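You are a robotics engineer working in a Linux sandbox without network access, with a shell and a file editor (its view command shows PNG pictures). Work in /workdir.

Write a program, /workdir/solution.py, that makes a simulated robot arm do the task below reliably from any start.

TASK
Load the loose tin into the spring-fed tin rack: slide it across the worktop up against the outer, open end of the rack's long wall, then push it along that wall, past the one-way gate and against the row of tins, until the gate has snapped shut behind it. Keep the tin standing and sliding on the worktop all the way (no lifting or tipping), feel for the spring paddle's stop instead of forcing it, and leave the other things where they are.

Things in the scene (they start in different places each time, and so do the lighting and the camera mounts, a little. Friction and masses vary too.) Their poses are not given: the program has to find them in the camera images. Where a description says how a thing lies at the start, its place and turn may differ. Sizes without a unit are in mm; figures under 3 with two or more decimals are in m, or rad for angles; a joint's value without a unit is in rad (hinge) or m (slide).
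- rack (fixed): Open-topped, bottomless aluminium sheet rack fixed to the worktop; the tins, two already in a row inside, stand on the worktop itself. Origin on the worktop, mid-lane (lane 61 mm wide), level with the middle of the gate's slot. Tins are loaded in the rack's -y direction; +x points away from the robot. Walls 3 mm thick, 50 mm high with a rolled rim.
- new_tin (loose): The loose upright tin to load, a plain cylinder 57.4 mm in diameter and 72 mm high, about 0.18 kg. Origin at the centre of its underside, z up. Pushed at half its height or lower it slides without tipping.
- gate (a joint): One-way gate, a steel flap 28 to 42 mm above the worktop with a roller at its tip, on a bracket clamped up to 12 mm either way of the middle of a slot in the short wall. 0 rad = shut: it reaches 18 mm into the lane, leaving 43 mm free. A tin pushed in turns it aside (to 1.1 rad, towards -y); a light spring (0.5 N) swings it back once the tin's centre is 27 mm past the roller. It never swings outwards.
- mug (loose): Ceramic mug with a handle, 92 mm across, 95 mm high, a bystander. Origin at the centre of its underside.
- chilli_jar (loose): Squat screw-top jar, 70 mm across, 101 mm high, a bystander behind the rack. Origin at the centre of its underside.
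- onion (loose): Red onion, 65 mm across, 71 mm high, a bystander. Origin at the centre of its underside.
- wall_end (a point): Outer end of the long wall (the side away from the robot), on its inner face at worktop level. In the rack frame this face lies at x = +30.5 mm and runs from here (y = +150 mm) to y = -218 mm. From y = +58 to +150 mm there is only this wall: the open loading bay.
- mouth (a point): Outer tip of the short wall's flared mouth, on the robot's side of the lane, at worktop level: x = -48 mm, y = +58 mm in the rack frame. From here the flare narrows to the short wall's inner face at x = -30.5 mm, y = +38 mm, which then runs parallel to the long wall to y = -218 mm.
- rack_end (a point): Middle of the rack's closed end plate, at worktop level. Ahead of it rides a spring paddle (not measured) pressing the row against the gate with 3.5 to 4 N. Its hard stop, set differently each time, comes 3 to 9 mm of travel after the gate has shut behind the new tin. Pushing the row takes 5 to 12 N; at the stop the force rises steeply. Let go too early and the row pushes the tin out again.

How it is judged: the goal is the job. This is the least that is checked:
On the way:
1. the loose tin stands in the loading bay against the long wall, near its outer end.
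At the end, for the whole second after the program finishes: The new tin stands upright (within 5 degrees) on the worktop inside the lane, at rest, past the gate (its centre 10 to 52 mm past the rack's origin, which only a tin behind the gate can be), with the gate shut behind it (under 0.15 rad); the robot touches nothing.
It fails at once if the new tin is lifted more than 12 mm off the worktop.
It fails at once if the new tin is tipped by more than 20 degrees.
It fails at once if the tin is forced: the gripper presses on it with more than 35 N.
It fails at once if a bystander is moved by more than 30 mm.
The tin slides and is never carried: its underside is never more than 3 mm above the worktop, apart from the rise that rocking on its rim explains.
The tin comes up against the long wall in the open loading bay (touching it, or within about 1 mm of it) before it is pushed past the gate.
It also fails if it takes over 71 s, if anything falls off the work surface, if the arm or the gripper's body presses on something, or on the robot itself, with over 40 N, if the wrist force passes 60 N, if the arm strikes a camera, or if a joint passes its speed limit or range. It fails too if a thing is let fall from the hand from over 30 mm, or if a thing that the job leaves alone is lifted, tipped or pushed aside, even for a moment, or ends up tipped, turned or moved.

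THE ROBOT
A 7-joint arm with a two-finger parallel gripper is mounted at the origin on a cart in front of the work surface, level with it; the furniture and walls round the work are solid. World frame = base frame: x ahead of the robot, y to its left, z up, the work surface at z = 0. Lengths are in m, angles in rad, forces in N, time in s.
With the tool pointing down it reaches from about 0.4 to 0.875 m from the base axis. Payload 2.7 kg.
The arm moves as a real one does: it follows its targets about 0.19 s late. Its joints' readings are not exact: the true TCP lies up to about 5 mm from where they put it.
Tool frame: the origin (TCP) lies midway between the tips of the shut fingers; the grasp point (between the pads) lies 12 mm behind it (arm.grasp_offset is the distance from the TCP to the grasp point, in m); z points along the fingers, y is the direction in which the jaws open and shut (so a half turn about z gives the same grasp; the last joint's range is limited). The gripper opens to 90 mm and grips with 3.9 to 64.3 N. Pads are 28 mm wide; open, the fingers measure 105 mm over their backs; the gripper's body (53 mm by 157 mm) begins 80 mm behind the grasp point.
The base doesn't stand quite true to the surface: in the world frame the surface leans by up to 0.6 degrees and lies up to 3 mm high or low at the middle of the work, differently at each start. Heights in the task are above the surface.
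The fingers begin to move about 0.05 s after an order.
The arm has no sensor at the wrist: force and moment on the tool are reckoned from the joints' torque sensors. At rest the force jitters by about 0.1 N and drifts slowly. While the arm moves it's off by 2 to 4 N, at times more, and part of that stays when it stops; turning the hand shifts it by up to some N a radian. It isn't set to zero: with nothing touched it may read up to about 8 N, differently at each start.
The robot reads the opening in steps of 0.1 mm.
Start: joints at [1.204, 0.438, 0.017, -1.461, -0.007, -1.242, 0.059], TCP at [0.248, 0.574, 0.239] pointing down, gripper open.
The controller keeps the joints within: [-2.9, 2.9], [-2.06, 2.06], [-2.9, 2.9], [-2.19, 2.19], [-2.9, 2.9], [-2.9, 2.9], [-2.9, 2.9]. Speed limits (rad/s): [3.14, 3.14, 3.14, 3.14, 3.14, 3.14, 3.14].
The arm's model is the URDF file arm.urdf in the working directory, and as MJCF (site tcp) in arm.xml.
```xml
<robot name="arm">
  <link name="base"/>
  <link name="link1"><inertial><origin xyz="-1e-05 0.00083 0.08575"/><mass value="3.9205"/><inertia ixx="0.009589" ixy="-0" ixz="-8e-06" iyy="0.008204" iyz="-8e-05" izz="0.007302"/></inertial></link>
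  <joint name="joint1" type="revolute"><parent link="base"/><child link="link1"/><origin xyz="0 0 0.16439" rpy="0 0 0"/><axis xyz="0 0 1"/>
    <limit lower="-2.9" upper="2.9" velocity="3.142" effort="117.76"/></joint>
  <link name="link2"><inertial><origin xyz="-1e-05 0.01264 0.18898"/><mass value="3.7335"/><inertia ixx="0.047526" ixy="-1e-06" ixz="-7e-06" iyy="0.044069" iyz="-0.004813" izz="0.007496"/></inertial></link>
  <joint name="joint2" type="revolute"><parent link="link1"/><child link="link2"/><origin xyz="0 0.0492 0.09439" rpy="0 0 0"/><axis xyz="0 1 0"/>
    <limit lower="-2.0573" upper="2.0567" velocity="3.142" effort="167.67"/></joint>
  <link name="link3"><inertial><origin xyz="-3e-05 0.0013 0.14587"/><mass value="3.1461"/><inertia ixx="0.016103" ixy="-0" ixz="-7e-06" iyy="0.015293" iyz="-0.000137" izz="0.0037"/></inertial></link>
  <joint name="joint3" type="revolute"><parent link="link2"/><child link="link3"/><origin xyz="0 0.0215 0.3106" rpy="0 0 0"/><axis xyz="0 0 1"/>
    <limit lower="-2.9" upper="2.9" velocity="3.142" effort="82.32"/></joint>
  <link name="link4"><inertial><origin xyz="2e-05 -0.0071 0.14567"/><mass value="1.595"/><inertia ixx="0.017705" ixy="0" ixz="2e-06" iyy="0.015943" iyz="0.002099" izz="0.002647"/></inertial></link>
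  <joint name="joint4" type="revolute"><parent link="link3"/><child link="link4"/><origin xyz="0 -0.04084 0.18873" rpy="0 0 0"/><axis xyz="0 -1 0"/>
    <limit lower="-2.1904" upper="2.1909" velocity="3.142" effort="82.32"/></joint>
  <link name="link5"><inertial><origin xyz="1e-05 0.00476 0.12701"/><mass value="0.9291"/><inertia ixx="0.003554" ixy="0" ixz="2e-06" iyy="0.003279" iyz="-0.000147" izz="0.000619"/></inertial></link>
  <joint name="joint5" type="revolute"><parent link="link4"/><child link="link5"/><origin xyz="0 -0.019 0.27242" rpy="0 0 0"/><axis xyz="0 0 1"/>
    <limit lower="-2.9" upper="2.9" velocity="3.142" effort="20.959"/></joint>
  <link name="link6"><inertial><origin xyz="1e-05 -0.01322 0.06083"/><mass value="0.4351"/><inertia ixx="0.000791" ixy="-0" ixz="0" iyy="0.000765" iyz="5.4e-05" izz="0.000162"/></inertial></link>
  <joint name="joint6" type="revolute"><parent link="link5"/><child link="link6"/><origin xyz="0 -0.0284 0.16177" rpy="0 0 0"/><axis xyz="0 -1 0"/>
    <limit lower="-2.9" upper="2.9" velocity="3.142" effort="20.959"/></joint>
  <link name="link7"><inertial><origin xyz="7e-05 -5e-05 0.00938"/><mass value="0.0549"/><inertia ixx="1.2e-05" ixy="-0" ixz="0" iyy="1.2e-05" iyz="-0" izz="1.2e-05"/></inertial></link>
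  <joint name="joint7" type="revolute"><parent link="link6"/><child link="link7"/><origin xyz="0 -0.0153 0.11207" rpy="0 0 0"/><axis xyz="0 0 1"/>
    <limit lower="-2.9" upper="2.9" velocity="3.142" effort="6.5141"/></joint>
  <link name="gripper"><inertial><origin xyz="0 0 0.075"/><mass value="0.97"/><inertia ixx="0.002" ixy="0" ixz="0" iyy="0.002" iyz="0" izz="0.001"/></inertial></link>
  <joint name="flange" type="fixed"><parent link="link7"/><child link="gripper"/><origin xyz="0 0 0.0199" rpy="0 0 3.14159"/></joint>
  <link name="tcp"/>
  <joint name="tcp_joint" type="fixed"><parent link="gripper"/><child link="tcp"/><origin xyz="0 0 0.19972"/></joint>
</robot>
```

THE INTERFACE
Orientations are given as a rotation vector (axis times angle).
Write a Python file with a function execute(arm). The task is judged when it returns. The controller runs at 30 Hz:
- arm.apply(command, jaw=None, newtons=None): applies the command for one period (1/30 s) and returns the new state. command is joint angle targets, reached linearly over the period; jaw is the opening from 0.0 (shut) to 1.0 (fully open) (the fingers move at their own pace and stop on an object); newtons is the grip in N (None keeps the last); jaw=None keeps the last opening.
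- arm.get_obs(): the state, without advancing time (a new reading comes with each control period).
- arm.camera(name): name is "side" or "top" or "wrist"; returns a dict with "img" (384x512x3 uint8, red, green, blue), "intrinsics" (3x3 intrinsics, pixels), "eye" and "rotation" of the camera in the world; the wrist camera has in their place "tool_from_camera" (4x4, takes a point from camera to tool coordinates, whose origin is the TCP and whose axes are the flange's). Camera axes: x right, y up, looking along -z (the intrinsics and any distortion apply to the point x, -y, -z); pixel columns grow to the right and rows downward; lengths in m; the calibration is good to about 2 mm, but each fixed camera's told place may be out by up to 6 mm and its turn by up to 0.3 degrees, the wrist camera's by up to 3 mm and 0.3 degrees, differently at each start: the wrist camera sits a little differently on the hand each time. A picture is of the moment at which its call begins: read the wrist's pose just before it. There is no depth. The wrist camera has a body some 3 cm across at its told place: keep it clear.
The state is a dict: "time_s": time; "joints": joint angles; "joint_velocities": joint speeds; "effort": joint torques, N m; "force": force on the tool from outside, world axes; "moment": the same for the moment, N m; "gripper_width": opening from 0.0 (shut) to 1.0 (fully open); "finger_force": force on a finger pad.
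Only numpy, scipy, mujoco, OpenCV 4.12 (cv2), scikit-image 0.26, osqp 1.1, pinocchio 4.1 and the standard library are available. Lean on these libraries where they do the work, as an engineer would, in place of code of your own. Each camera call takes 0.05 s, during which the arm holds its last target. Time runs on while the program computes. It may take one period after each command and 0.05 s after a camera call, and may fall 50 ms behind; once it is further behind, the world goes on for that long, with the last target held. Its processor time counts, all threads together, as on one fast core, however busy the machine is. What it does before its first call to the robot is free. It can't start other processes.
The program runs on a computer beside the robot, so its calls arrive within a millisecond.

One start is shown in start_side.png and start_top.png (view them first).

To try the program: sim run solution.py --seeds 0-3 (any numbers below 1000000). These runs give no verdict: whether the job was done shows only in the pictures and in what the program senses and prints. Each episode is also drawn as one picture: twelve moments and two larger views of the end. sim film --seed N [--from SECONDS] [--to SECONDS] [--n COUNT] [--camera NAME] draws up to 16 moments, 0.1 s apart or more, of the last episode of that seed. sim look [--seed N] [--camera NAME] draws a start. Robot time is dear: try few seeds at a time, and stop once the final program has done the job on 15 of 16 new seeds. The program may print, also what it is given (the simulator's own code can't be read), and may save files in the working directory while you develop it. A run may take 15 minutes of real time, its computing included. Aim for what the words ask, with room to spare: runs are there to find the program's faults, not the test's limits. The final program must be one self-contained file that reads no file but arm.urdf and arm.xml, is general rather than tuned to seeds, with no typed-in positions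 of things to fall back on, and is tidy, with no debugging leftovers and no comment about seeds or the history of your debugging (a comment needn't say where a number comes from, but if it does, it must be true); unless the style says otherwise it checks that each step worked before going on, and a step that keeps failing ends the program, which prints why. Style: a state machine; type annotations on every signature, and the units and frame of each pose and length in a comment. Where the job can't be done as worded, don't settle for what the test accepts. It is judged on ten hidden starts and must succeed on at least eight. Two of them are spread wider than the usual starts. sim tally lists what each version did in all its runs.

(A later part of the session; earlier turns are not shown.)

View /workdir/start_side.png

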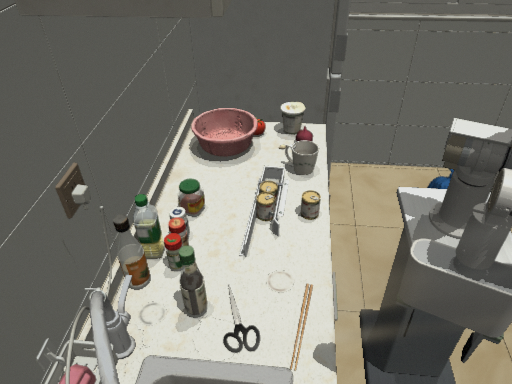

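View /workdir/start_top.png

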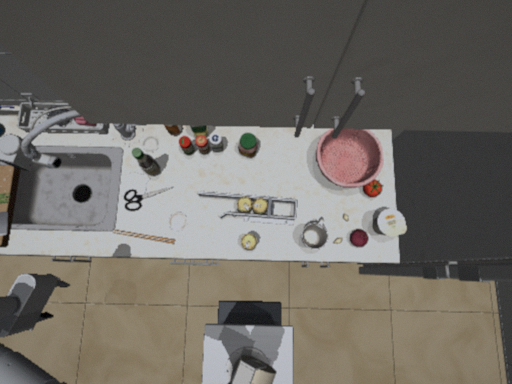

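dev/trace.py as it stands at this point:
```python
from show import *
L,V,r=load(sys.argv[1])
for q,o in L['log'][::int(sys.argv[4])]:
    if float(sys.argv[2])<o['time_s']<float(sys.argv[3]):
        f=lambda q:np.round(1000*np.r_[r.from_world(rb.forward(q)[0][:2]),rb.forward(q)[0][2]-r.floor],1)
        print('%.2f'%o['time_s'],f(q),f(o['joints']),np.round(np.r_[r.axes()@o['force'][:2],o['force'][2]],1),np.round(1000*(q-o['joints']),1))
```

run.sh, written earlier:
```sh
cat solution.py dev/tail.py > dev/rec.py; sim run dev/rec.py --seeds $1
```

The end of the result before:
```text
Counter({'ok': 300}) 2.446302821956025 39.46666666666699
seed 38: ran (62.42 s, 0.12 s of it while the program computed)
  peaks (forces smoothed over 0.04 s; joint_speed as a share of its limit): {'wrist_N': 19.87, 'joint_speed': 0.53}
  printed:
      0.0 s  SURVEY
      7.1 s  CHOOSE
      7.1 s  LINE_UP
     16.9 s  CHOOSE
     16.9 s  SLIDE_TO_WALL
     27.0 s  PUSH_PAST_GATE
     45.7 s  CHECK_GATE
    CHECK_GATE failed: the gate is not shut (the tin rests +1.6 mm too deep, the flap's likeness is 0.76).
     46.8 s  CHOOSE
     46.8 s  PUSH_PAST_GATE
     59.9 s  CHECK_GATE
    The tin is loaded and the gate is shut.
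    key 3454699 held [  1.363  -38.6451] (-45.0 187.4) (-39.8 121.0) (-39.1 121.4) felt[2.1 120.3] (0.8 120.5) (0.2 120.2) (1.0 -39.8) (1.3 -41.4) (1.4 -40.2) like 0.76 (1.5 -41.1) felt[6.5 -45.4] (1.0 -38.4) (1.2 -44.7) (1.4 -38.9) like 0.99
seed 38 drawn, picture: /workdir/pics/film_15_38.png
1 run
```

```bash
cd /workdir; python3 - <<'E'
import ast,re
s=open('solution.py').read()
for n in ast.walk(ast.parse(s)):
    if isinstance(n,ast.FunctionDef):
        assert n.returns is not None and all(a.annotation or a.arg=='self' for a in n.args.args),n.name
        if len(re.findall(r'\b'+n.name+r'\b',s))<2: print('unused',n.name)
print([c for c in re.findall(r'^([A-Z_]+) =',s,re.M) if len(re.findall(r'\b'+c+r'\b',s))<2], max(map(len,s.splitlines())))
E
md5sum solution.py; sim run solution.py --seeds 1000-1003
```

```text
unused execute
[] 109
3629e3a8a6d140ff29992e0534beed03  solution.py
seed 1000: ran (40.68 s, 0.05 s of it while the program computed)
  peaks (forces smoothed over 0.04 s; joint_speed as a share of its limit): {'wrist_N': 14.59, 'joint_speed': 0.52}
  printed:
      0.0 s  SURVEY
      7.3 s  CHOOSE
      7.3 s  SLIDE_TO_WALL
     17.7 s  PUSH_PAST_GATE
     38.2 s  CHECK_GATE
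    The tin is loaded and the gate is shut.
seed 1001: ran (39.49 s, 0.06 s of it while the program computed)
  peaks (forces smoothed over 0.04 s; joint_speed as a share of its limit): {'wrist_N': 14.66, 'joint_speed': 0.56}
  printed:
      0.0 s  SURVEY
      7.2 s  CHOOSE
      7.2 s  SLIDE_TO_WALL
     17.7 s  PUSH_PAST_GATE
     37.0 s  CHECK_GATE
    The tin is loaded and the gate is shut.
seed 1002: ran (40.9 s)
  peaks (forces smoothed over 0.04 s; joint_speed as a share of its limit): {'wrist_N': 12.22, 'joint_speed': 0.55}
  printed:
      0.0 s  SURVEY
      7.3 s  CHOOSE
      7.3 s  SLIDE_TO_WALL
     19.2 s  PUSH_PAST_GATE
     38.4 s  CHECK_GATE
    The tin is loaded and the gate is shut.
seed 1003: ran (41.47 s)
  peaks (forces smoothed over 0.04 s; joint_speed as a share of its limit): {'wrist_N': 20.54, 'joint_speed': 0.57}
  printed:
      0.0 s  SURVEY
      7.3 s  CHOOSE
      7.3 s  SLIDE_TO_WALL
     19.9 s  PUSH_PAST_GATE
     39.0 s  CHECK_GATE
    The tin is loaded and the gate is shut.
seed 1000 drawn, picture: /workdir/pics/film_19_1000.png
seed 1001 drawn, picture: /workdir/pics/film_19_1001.png
seed 1002 drawn, picture: /workdir/pics/film_19_1002.png
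seed 1003 drawn, picture: /workdir/pics/film_19_1003.png
4 run
```

```bash
cd /workdir; cat > dev/ends.py <<'E'
import cv2,sys,glob,numpy as np
T=[]
for s in sys.argv[1:]:
    im=cv2.imread(sorted(glob.glob(f'pics/film_*_{s}.png'))[-1])[675:].copy(); cv2.putText(im,s,(5,40),0,.8,(0,0,255),2); T.append(np.hstack([im[:,:500],im[:,680:1130]]))
cv2.imwrite('m.png',np.vstack([np.hstack(T[i:i+2]) for i in range(0,len(T),2)]))
E
python3 dev/ends.py 1000 1001 1002 1003; sim film --seed 1003 --from 11 --to 36 --n 16 --camera wrist
```

View /workdir/m.png

```text
picture: /workdir/pics/part_1_1003.png
```

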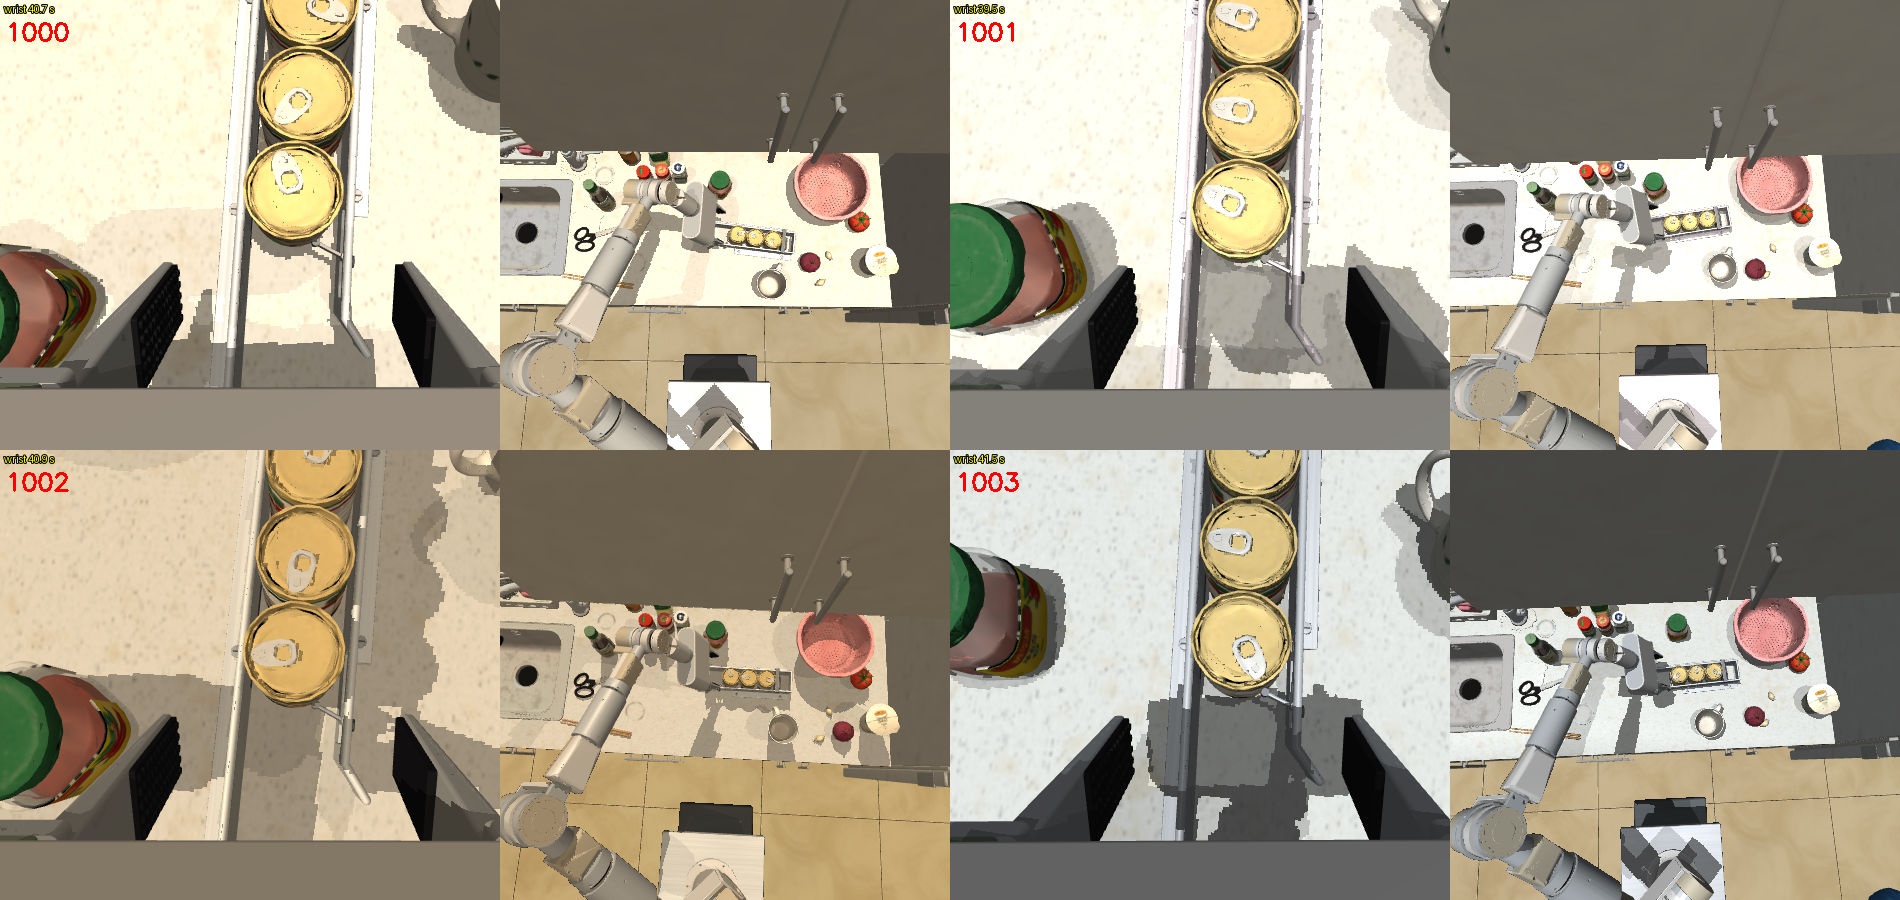

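```bash
cd /workdir; k=$(bash dev/run.sh 1003 | tee /dev/stderr | awk '/key/{print $2}'); python3 dev/show.py $k 3454699; python3 dev/trace.py $k 30 35 4
```

View /workdir/m2.png

View /workdir/pics/part_1_1003.png

```text
30.04 [-2.7 31.3 26. ] [-3.8 37.9 26.1] [-1.2  9.   3.2] [-9.6  1.   0.5  2.  -2.3  3.1 -7.1]
30.18 [-2.6 28.  26. ] [-4.  34.5 26.1] [-1.   7.8  2.8] [-9.6  1.2  0.5  2.5 -2.3  3.1 -7.1]
30.31 [-2.5 24.8 26. ] [-4.1 31.1 26.1] [-0.9  8.4  1.7] [-9.4  1.4  0.5  3.1 -2.2  3.2 -6.9]
30.44 [-2.5 22.9 26. ] [-4.3 27.8 26. ] [-0.6  9.9  2.8] [-7.2  1.5  0.5  3.5 -2.3  3.2 -4.9]
30.57 [-2.5 22.6 26. ] [-4.5 25.4 26. ] [-1.  10.3  2.2] [-3.8  1.5  0.5  3.5 -2.3  3.2 -2. ]
30.71 [-2.5 22.5 26. ] [-4.5 24.4 26.1] [-1.4 10.1  2.8] [-2.4  1.5  0.5  3.5 -2.3  3.2 -0.6]
30.84 [-2.5 22.1 26. ] [-4.5 24.2 26. ] [-1.3 10.1  2.8] [-2.5  1.5  0.5  3.6 -2.4  3.2 -0.6]
30.98 [-2.5 21.5 26. ] [-4.5 23.8 26. ] [-0.9 10.2  2.9] [-3.   1.6  0.5  3.6 -2.4  3.2 -1. ]
31.11 [-2.5 20.8 26. ] [-4.6 23.3 26. ] [-0.7 11.   2.9] [-3.3  1.6  0.5  3.7 -2.4  3.2 -1.2]
31.24 [-2.5 20.1 26. ] [-4.6 22.7 26. ] [-0.3 12.1  3.1] [-3.3  1.6  0.5  3.8 -2.3  3.2 -1.3]
31.38 [-2.5 19.5 26. ] [-4.7 22.  26. ] [-0.1 11.1  3.5] [-3.3  1.7  0.5  3.9 -2.3  3.3 -1.3]
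31.51 [-2.5 18.8 26. ] [-4.7 21.3 26. ] [ 0.6 11.3  4.8] [-3.3  1.7  0.5  3.9 -2.3  3.3 -1.3]
31.64 [-2.5 18.1 26. ] [-4.8 20.6 26. ] [ 0.8 11.3  4.7] [-3.3  1.7  0.5  4.  -2.3  3.3 -1.3]
31.77 [-2.5 17.5 26. ] [-4.8 20.  26. ] [ 0.9 10.9  4.9] [-3.3  1.7  0.5  4.1 -2.3  3.3 -1.3]
31.91 [-2.5 16.8 26. ] [-4.8 19.3 26. ] [0.6 9.7 4.6] [-3.3  1.8  0.5  4.2 -2.3  3.3 -1.3]
32.04 [-2.5 16.1 26. ] [-4.9 18.6 26. ] [ 1.1 10.4  4.3] [-3.3  1.8  0.5  4.3 -2.2  3.3 -1.3]
32.17 [-2.5 15.5 26. ] [-4.9 17.9 26. ] [ 0.5 10.4  4.4] [-3.3  1.8  0.5  4.4 -2.2  3.3 -1.3]
32.31 [-2.5 14.8 26. ] [-5.  17.2 26. ] [ 0.1 10.7  3.8] [-3.3  1.9  0.5  4.5 -2.2  3.3 -1.3]
32.44 [-2.5 14.1 26. ] [-5.  16.5 26. ] [ 0.4 10.1  4.4] [-3.2  1.9  0.5  4.6 -2.2  3.4 -1.3]
32.58 [-2.5 13.5 26. ] [-5.1 15.8 26. ] [-0.1  8.8  3.5] [-3.2  1.9  0.5  4.7 -2.1  3.3 -1.3]
32.71 [-2.5 12.8 26. ] [-5.1 15.1 26. ] [0.2 7.5 3.6] [-3.2  2.   0.5  4.8 -2.   3.3 -1.3]
32.84 [-2.5 12.1 26. ] [-5.2 14.5 26. ] [0.4 8.6 4.5] [-3.3  2.   0.5  4.8 -2.   3.4 -1.3]
32.98 [-2.5 11.5 26. ] [-5.3 13.9 26. ] [-0.3  7.8  4. ] [-3.4  2.   0.5  4.9 -2.   3.4 -1.2]
33.11 [-2.5 10.8 26. ] [-5.3 13.2 26. ] [-0.2  7.2  3.9] [-3.5  2.1  0.5  5.1 -1.9  3.4 -1.3]
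33.24 [-2.5 10.1 26. ] [-5.4 12.5 26. ] [-1.2  7.1  3.8] [-3.4  2.1  0.5  5.2 -1.9  3.4 -1.3]
33.38 [-2.5  9.5 26. ] [-5.3 12.4 26. ] [-3.1  9.5  6.7] [-3.8  2.2  0.5  5.3 -2.9  3.6 -1.3]
33.51 [-2.5  8.8 26. ] [-5.2 12.3 25.9] [-3.6 11.1  7.7] [-4.5  2.3  0.5  5.4 -3.4  3.8 -1.3]
33.64 [-2.5  8.1 26. ] [-5.2 12.2 25.9] [-4.2 12.8  9.4] [-5.2  2.3  0.4  5.5 -4.   3.9 -1.4]
33.77 [-2.5  7.5 26. ] [-5.2 12.2 25.8] [-5.  14.3 14. ] [-5.8  2.4  0.   5.5 -4.   4.  -1.4]
33.91 [-2.5  6.8 26. ] [-5.2 12.1 25.8] [-5.1 16.3 15.8] [-6.6  2.5 -0.1  5.6 -4.1  4.1 -1.4]
34.09 [-2.5  7.8 26. ] [-5.1 12.1 25.8] [-5.6 15.6 13. ] [-4.6  2.7 -0.2  5.5 -4.8  4.1  0.8]
34.23 [-2.5  8.2 26. ] [-5.1 12.1 25.8] [-5.6 15.6 13. ] [-3.9  2.7 -0.2  5.4 -4.8  4.1  1.3]
34.36 [-2.5  9.6 26. ] [-5.1 12.1 25.8] [-5.7 15.6 12.9] [-1.6  2.6 -0.2  5.2 -4.9  4.1  3.6]
34.49 [-2.5 11.5 26. ] [-5.1 12.1 25.8] [-5.5 15.8 12.7] [ 1.6  2.5 -0.2  4.9 -5.1  4.1  6.1]
34.62 [-2.5 13.5 26. ] [-5.1 12.1 25.8] [-5.2 15.7 12.1] [ 4.9  2.4 -0.2  4.5 -5.3  4.   6.6]
34.76 [-2.5 15.5 26. ] [-5.  12.3 25.8] [-3.5 10.2  9. ] [ 7.6  2.2 -0.1  4.3 -5.2  3.6  6.8]
34.89 [-2.5 17.4 26. ] [-4.8 12.7 25.8] [-2.3  5.1  5.7] [ 9.8  2.1 -0.   4.2 -5.2  2.6  6.8]
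seed 1003: ran (41.59 s, 0.06 s of it while the program computed)
  peaks (forces smoothed over 0.04 s; joint_speed as a share of its limit): {'wrist_N': 20.61, 'joint_speed': 0.57}
  printed:
      0.0 s  SURVEY
      7.3 s  CHOOSE
      7.3 s  SLIDE_TO_WALL
     19.9 s  PUSH_PAST_GATE
     39.0 s  CHECK_GATE
    The tin is loaded and the gate is shut.
    key 3448634 held [  1.4121 -22.655 ] (-141.2 171.2) felt[2.7 119.2] (0.9 119.8) (1.1 120.0) felt[1.2 -30.1] (1.2 -22.3) (0.7 -28.4) (1.4 -22.9) like 0.96
seed 1003 drawn, picture: /workdir/pics/film_20_1003.png
1 run
```

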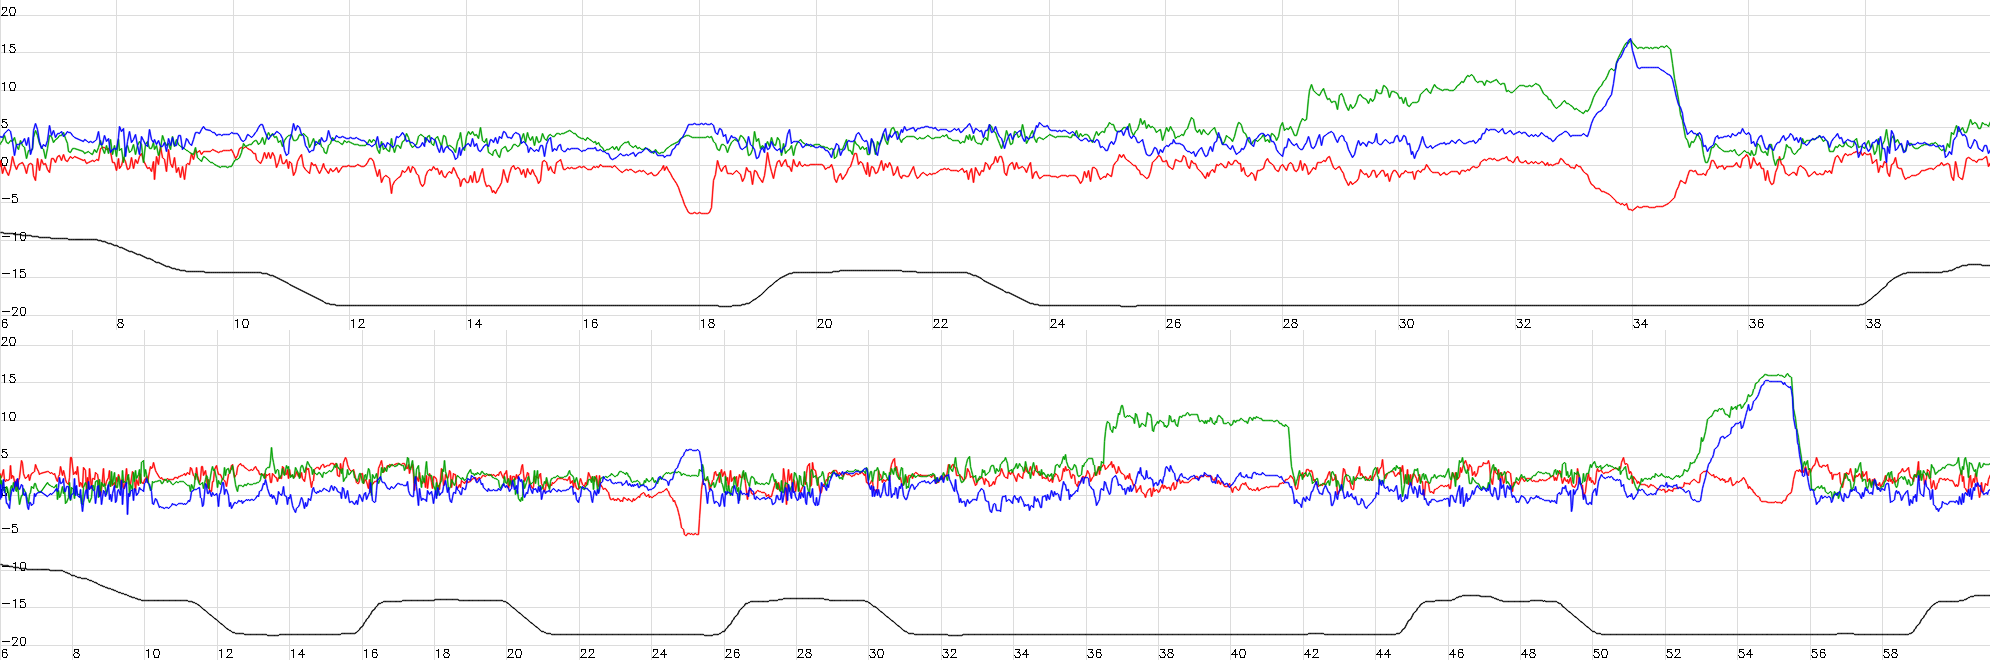

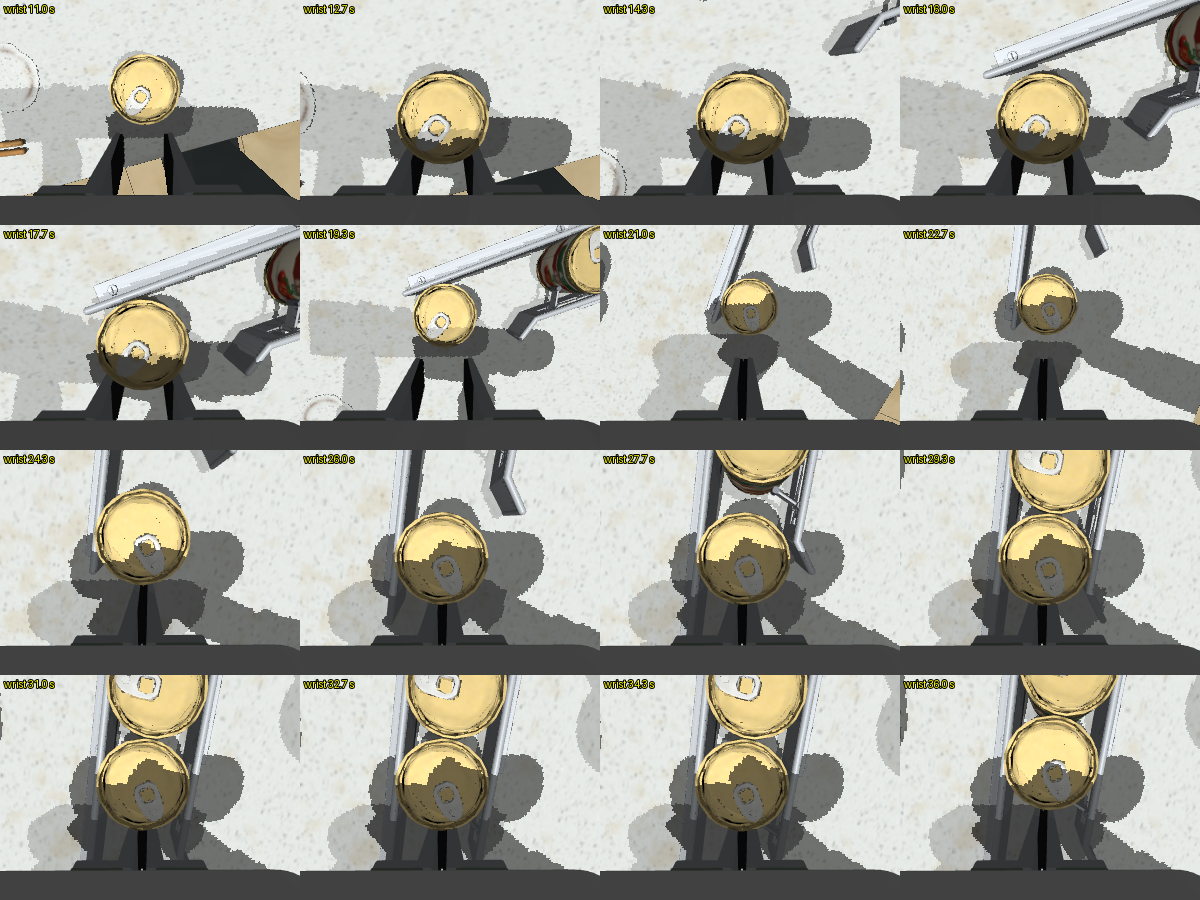

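```bash
cd /workdir; sim run solution.py --seeds 1004-1009 | grep -v -E 'CHOOSE|SURVEY$|drawn'; python3 dev/ends.py 1004 1005 1006 1007 1008 1009
```

View /workdir/m.png

```text
seed 1004: ran (40.67 s)
  peaks (forces smoothed over 0.04 s; joint_speed as a share of its limit): {'wrist_N': 11.48, 'joint_speed': 0.53}
  printed:
      7.2 s  SLIDE_TO_WALL
     19.2 s  PUSH_PAST_GATE
     38.2 s  CHECK_GATE
    The tin is loaded and the gate is shut.
seed 1005: ran (51.54 s, 0.07 s of it while the program computed)
  peaks (forces smoothed over 0.04 s; joint_speed as a share of its limit): {'wrist_N': 13.56, 'joint_speed': 0.53}
  printed:
      7.0 s  LINE_UP
     18.5 s  SLIDE_TO_WALL
     29.1 s  PUSH_PAST_GATE
     49.1 s  CHECK_GATE
    The tin is loaded and the gate is shut.
seed 1006: ran (49.85 s, 0.05 s of it while the program computed)
  peaks (forces smoothed over 0.04 s; joint_speed as a share of its limit): {'wrist_N': 12.67, 'joint_speed': 0.53}
  printed:
      7.1 s  LINE_UP
     17.3 s  SLIDE_TO_WALL
     27.1 s  PUSH_PAST_GATE
     47.4 s  CHECK_GATE
    The tin is loaded and the gate is shut.
seed 1007: ran (49.3 s)
  peaks (forces smoothed over 0.04 s; joint_speed as a share of its limit): {'wrist_N': 14.49, 'joint_speed': 0.58}
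  printed:
      7.0 s  LINE_UP
     15.6 s  SLIDE_TO_WALL
     26.5 s  PUSH_PAST_GATE
     46.8 s  CHECK_GATE
    The tin is loaded and the gate is shut.
seed 1008: ran (48.63 s, 0.07 s of it while the program computed)
  peaks (forces smoothed over 0.04 s; joint_speed as a share of its limit): {'wrist_N': 14.21, 'joint_speed': 0.56}
  printed:
      7.0 s  LINE_UP
     15.7 s  SLIDE_TO_WALL
     26.5 s  PUSH_PAST_GATE
     46.2 s  CHECK_GATE
    The tin is loaded and the gate is shut.
seed 1009: ran (40.12 s, 0.05 s of it while the program computed)
  peaks (forces smoothed over 0.04 s; joint_speed as a share of its limit): {'wrist_N': 13.05, 'joint_speed': 0.53}
  printed:
      7.0 s  SLIDE_TO_WALL
     17.5 s  PUSH_PAST_GATE
     37.6 s  CHECK_GATE
    The tin is loaded and the gate is shut.
6 run
```

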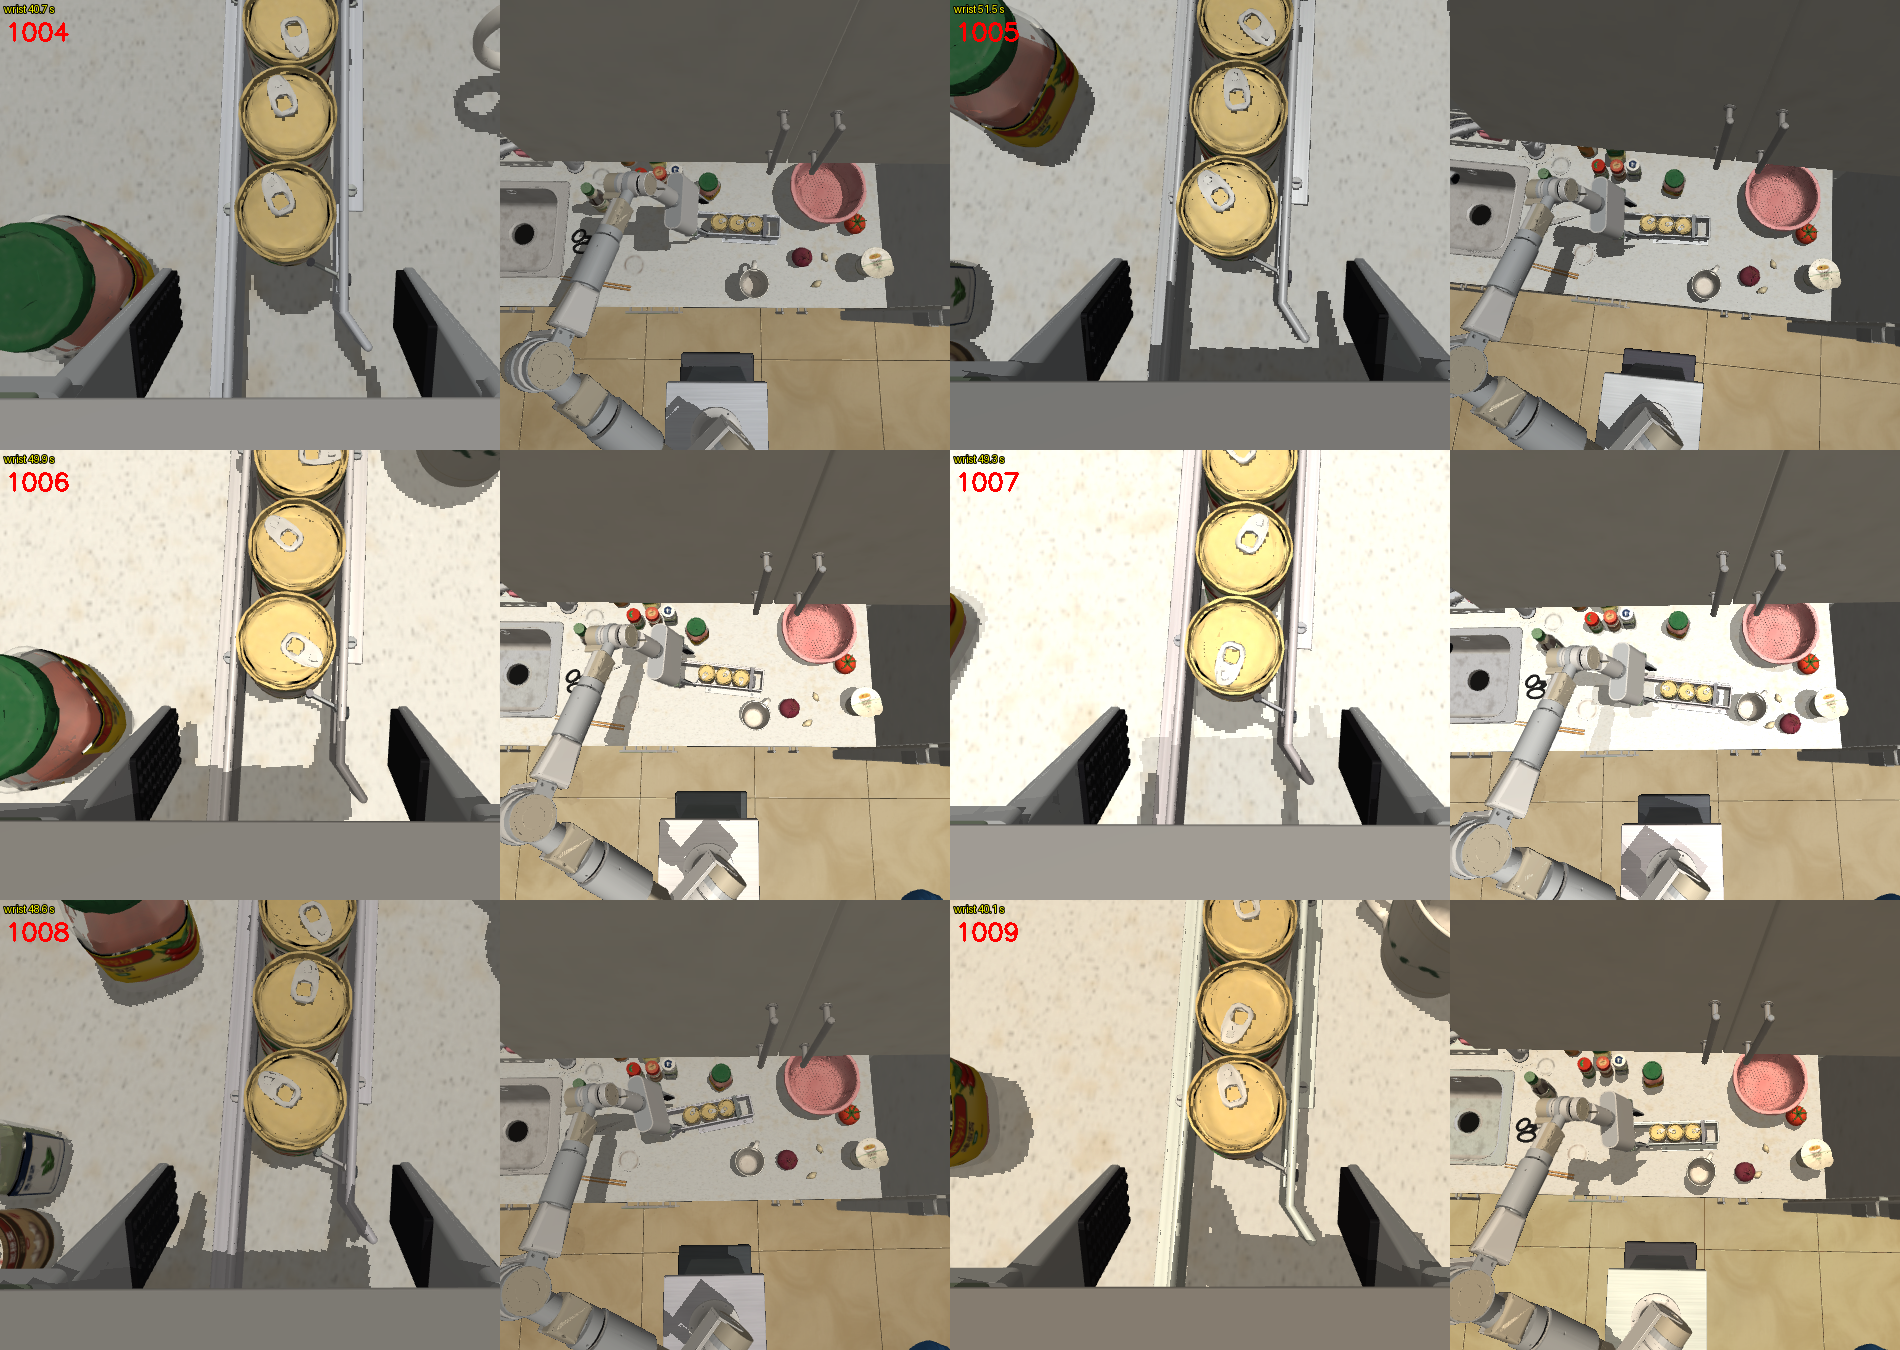

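```bash
cd /workdir; sim run solution.py --seeds 1010-1015 | grep -v -E 'CHOOSE|SURVEY$|drawn'; python3 dev/ends.py 1010 1011 1012 1013 1014 1015
python3 - <<'E'
import cv2,glob,numpy as np,subprocess
T=[]
for s in range(1000,1016):
    f=subprocess.run(f'sim film --seed {s} --n 2 --camera top',shell=True,capture_output=True,text=True).stdout.split()[-1]
    im=cv2.imread(f); h=im.shape[0]; w=h*4//3; a,b=im[:,:w],im[:,w:2*w]
    d=cv2.absdiff(a,b).max(2)>30; o=(a*.7).astype('u1'); o[d]=(255,0,255)
    T.append(cv2.resize(o[int(.28*h):int(.75*h),int(.2*w):int(.85*w)],(490,266),interpolation=cv2.INTER_NEAREST))
print(im.shape); cv2.imwrite('m2.png',np.vstack([np.hstack(T[i:i+4]) for i in range(0,16,4)]))
E
md5sum solution.py; sim tally
```

View /workdir/m.png

View /workdir/m2.png

```text
seed 1010: ran (50.75 s, 0.08 s of it while the program computed)
  peaks (forces smoothed over 0.04 s; joint_speed as a share of its limit): {'wrist_N': 14.44, 'joint_speed': 0.58}
  printed:
      7.3 s  LINE_UP
     18.2 s  SLIDE_TO_WALL
     28.7 s  PUSH_PAST_GATE
     48.3 s  CHECK_GATE
    The tin is loaded and the gate is shut.
seed 1011: ran (39.25 s, 0.05 s of it while the program computed)
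  peaks (forces smoothed over 0.04 s; joint_speed as a share of its limit): {'wrist_N': 11.45, 'joint_speed': 0.59}
  printed:
      7.0 s  SLIDE_TO_WALL
     17.6 s  PUSH_PAST_GATE
     36.8 s  CHECK_GATE
    The tin is loaded and the gate is shut.
seed 1012: ran (39.07 s)
  peaks (forces smoothed over 0.04 s; joint_speed as a share of its limit): {'wrist_N': 12.18, 'joint_speed': 0.57}
  printed:
      7.3 s  SLIDE_TO_WALL
     17.8 s  PUSH_PAST_GATE
     36.6 s  CHECK_GATE
    The tin is loaded and the gate is shut.
seed 1013: ran (41.37 s)
  peaks (forces smoothed over 0.04 s; joint_speed as a share of its limit): {'wrist_N': 11.05, 'joint_speed': 0.56}
  printed:
      7.2 s  SLIDE_TO_WALL
     19.7 s  PUSH_PAST_GATE
     38.9 s  CHECK_GATE
    The tin is loaded and the gate is shut.
seed 1014: ran (40.59 s, 0.06 s of it while the program computed)
  peaks (forces smoothed over 0.04 s; joint_speed as a share of its limit): {'wrist_N': 14.29, 'joint_speed': 0.57}
  printed:
      7.0 s  SLIDE_TO_WALL
     18.5 s  PUSH_PAST_GATE
     38.1 s  CHECK_GATE
    The tin is loaded and the gate is shut.
seed 1015: ran (48.95 s, 0.12 s of it while the program computed)
  peaks (forces smoothed over 0.04 s; joint_speed as a share of its limit): {'wrist_N': 11.64, 'joint_speed': 0.53}
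  printed:
      7.4 s  LINE_UP
     16.6 s  SLIDE_TO_WALL
     26.0 s  PUSH_PAST_GATE
     46.5 s  CHECK_GATE
    The tin is loaded and the gate is shut.
6 run
(450, 1200, 3)
3629e3a8a6d140ff29992e0534beed03  solution.py
version 1, dev/p0.py: 2 runs, on seeds 0-1; peak wrist force 0 N, highest fall 0 mm, largest shift of a thing to be left alone 0 mm
version 2, dev/p1.py: 1 runs, on seeds 1; peak wrist force 1 N, highest fall 0 mm, largest shift of a thing to be left alone 0 mm
version 3, dev/rec.py: 1 runs, on seeds 1; peak wrist force 12 N, highest fall 0 mm, largest shift of a thing to be left alone 57 mm
version 4, dev/rec.py: 4 runs, on seeds 20,25,29,38; peak wrist force 13 N, highest fall 0 mm, largest shift of a thing to be left alone 59 mm
version 5, dev/rec.py: 3 runs, on seeds 20,22,38; peak wrist force 16 N, highest fall 0 mm, largest shift of a thing to be left alone 58 mm
version 6, dev/fault_a.py: 1 runs, on seeds 38; peak wrist force 12 N, highest fall 0 mm, largest shift of a thing to be left alone 57 mm
version 7, dev/fault_b.py: 1 runs, on seeds 23; peak wrist force 13 N, highest fall 0 mm, largest shift of a thing to be left alone 57 mm
version 8, dev/fault_c.py: 1 runs, on seeds 38; peak wrist force 10 N, highest fall 0 mm, largest shift of a thing to be left alone 59 mm
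version 9, dev/fault_c.py: 1 runs, on seeds 38; peak wrist force 20 N, highest fall 0 mm, largest shift of a thing to be left alone 58 mm
version 10, solution.py as it stands: 16 runs, on seeds 1000-1015; peak wrist force 20 N, highest fall 0 mm, largest shift of a thing to be left alone 58 mm
version 11, dev/rec.py: 1 runs, on seeds 1003; peak wrist force 21 N, highest fall 0 mm, largest shift of a thing to be left alone 57 mm
```

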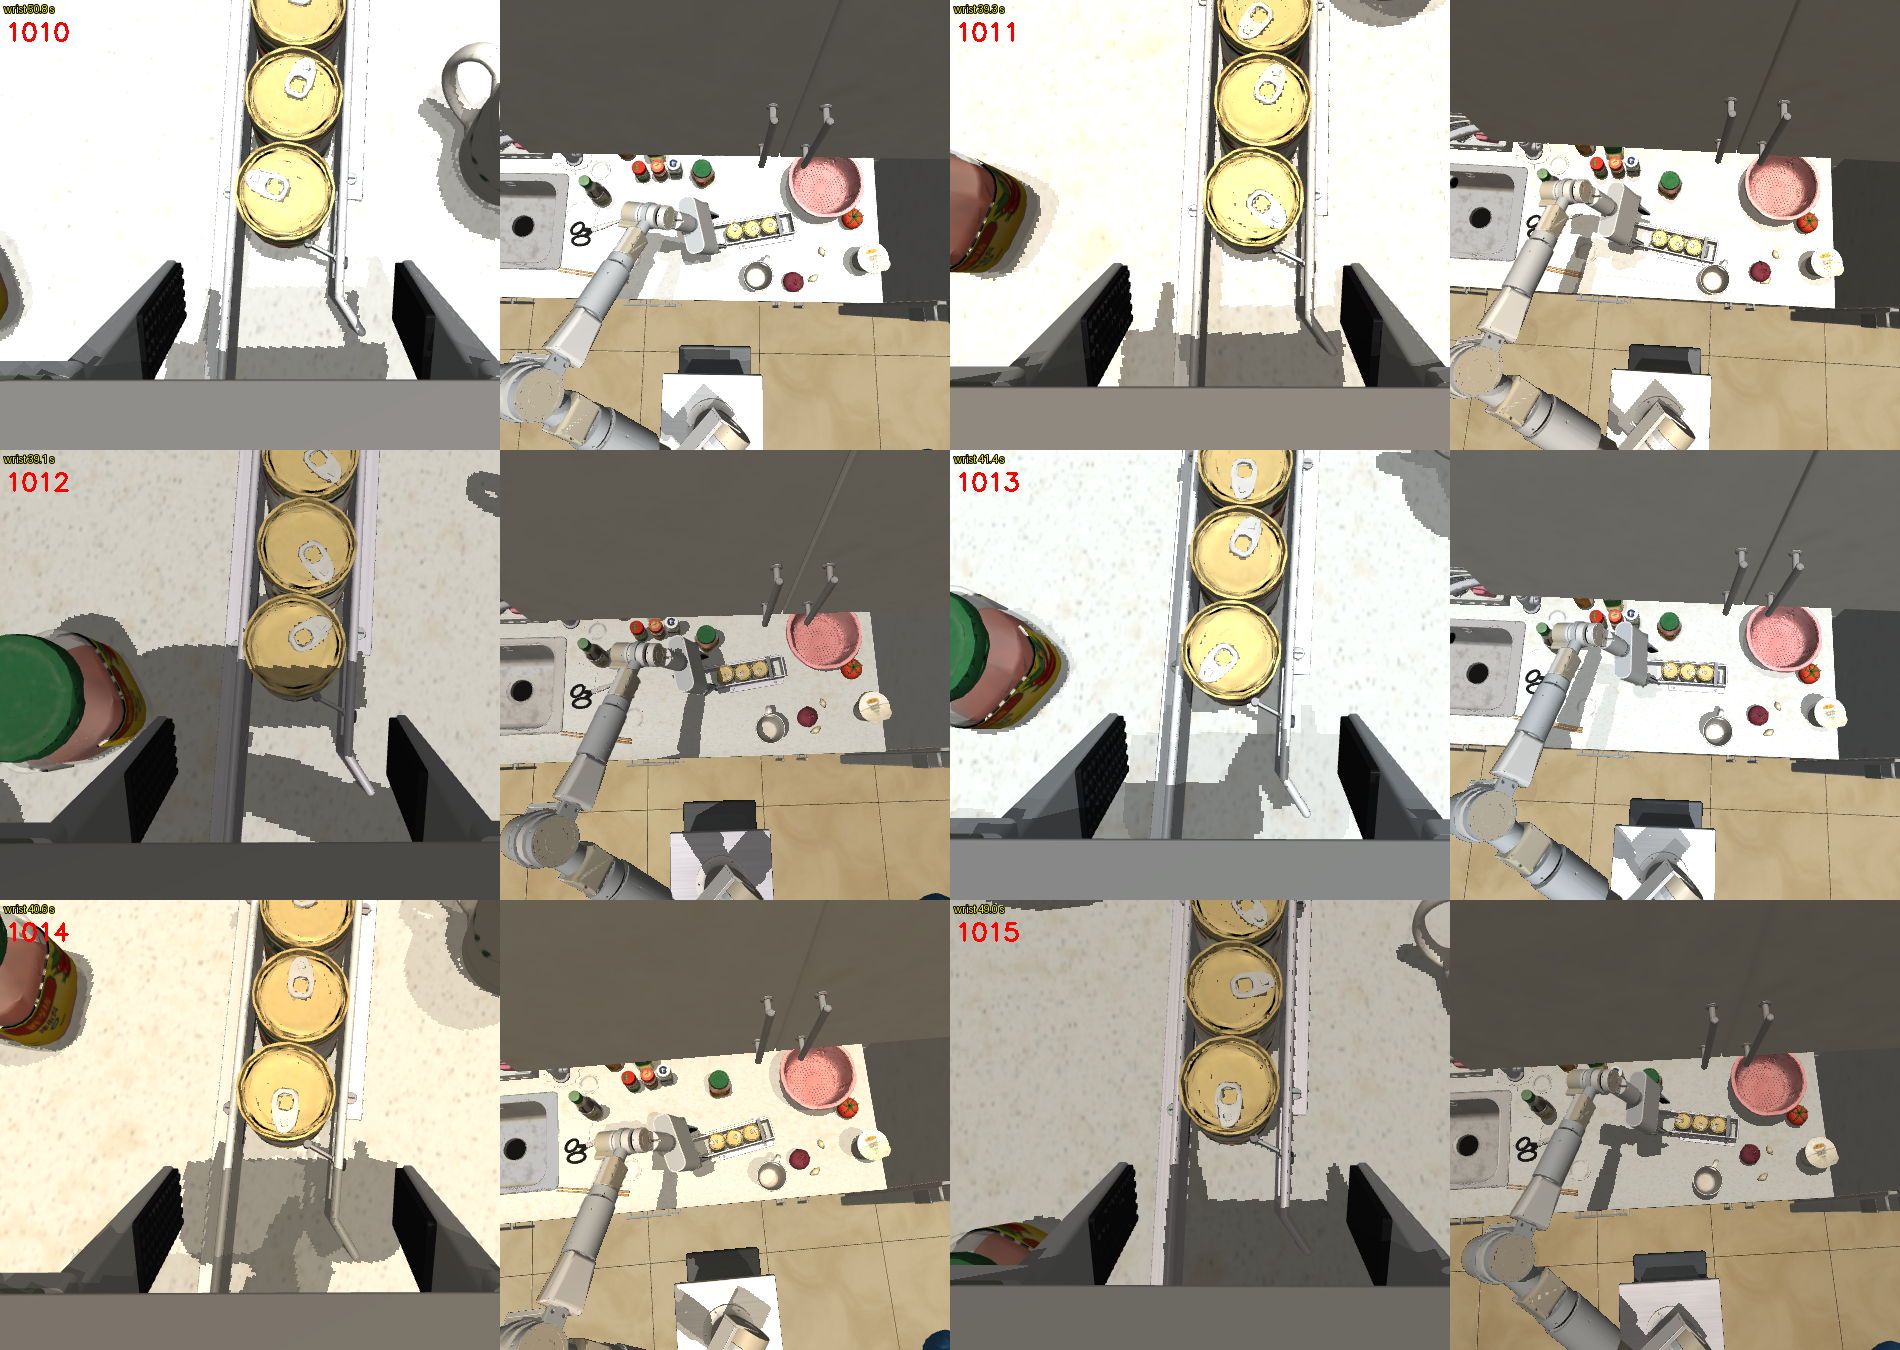

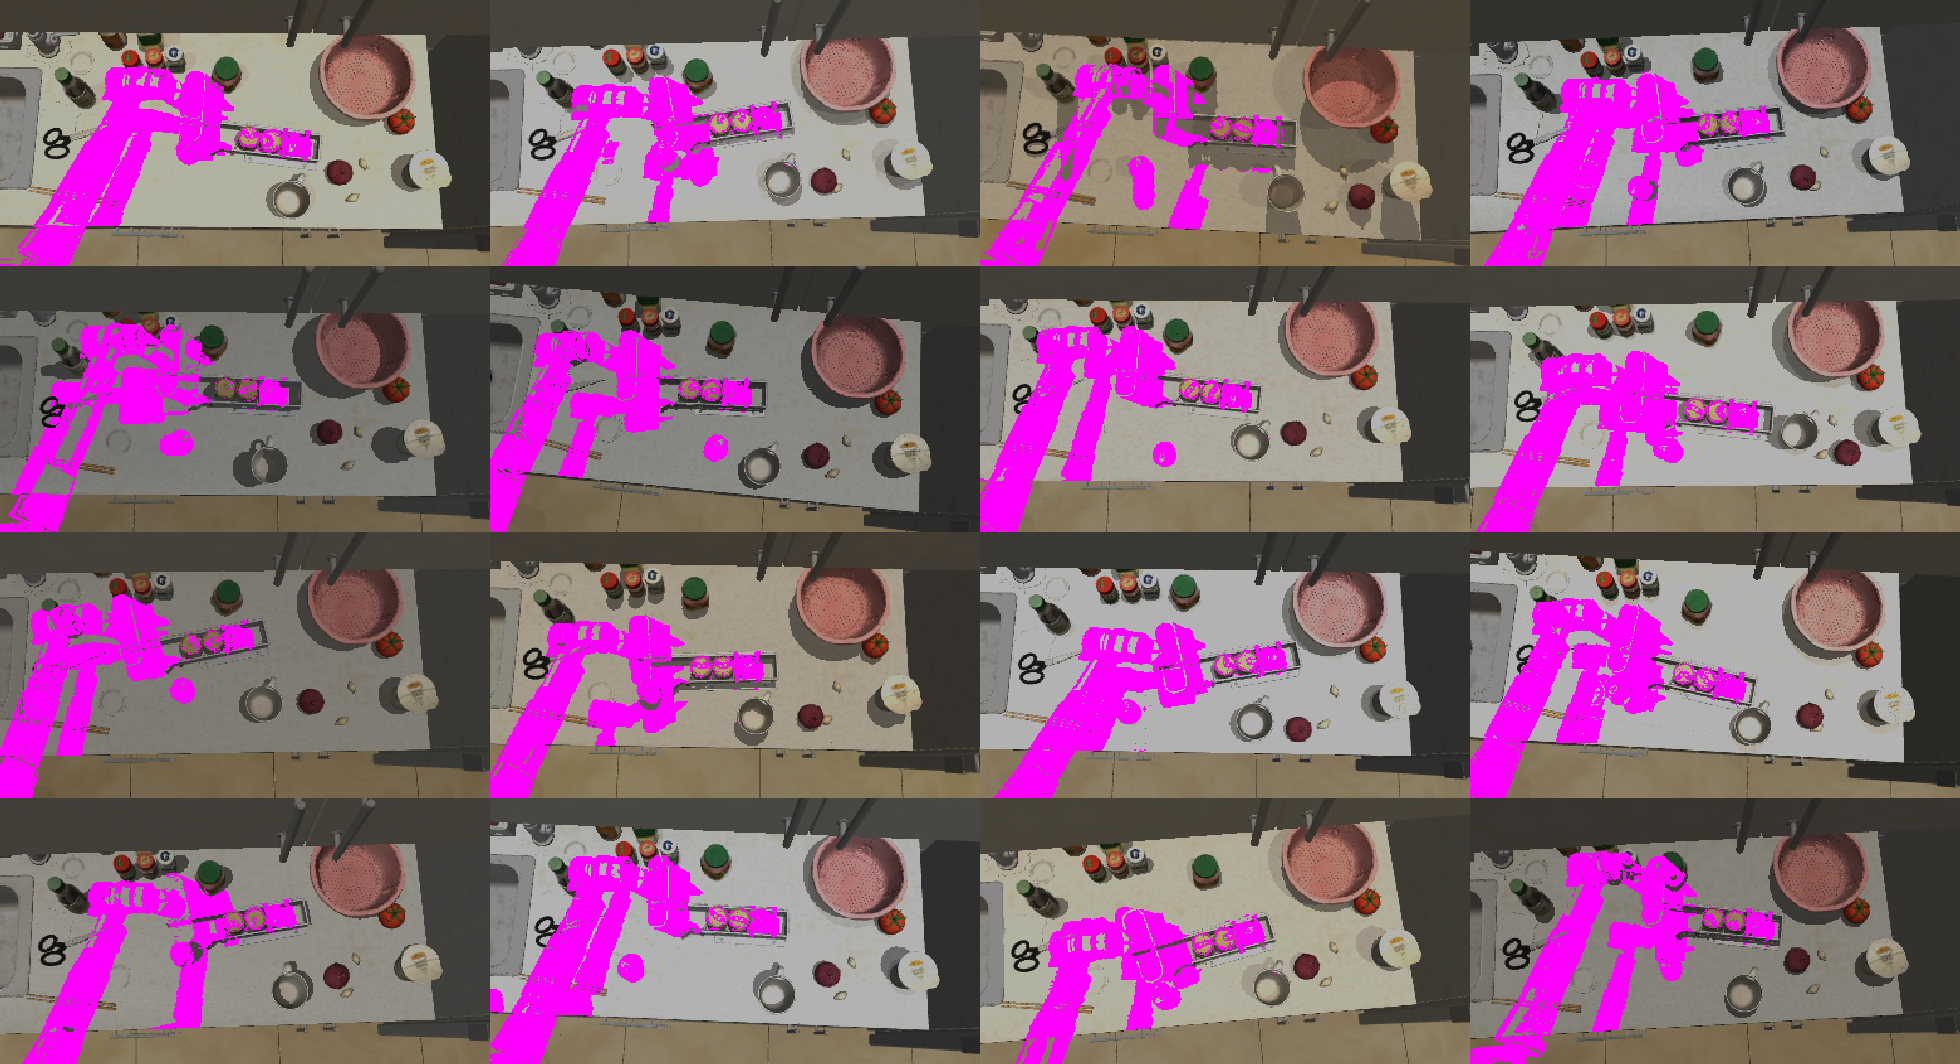

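```bash
cd /workdir; f=$(sim film --seed 1015 --n 2 --camera side | awk '{print $2}'); cp $f m.png; grep -n -i -E 'seed|debug|pickle|open\(|print\(' solution.py
```

View /workdir/m.png

```text
529:                print(f"Giving up: no time is left for {state.name}.")
531:            print(f"{now:5.1f} s  {state.name}")
535:                print(f"{state.name} failed: {reason}.")
539:                    print(f"Giving up: {state.name} failed {MAX_FAILURES} times.")
542:        print("The tin is loaded and the gate is shut.")
```

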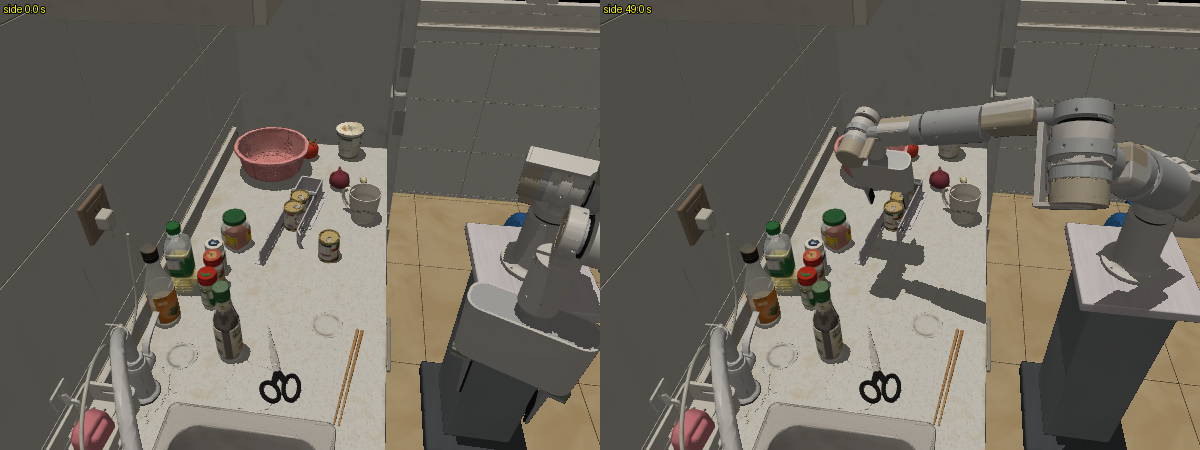

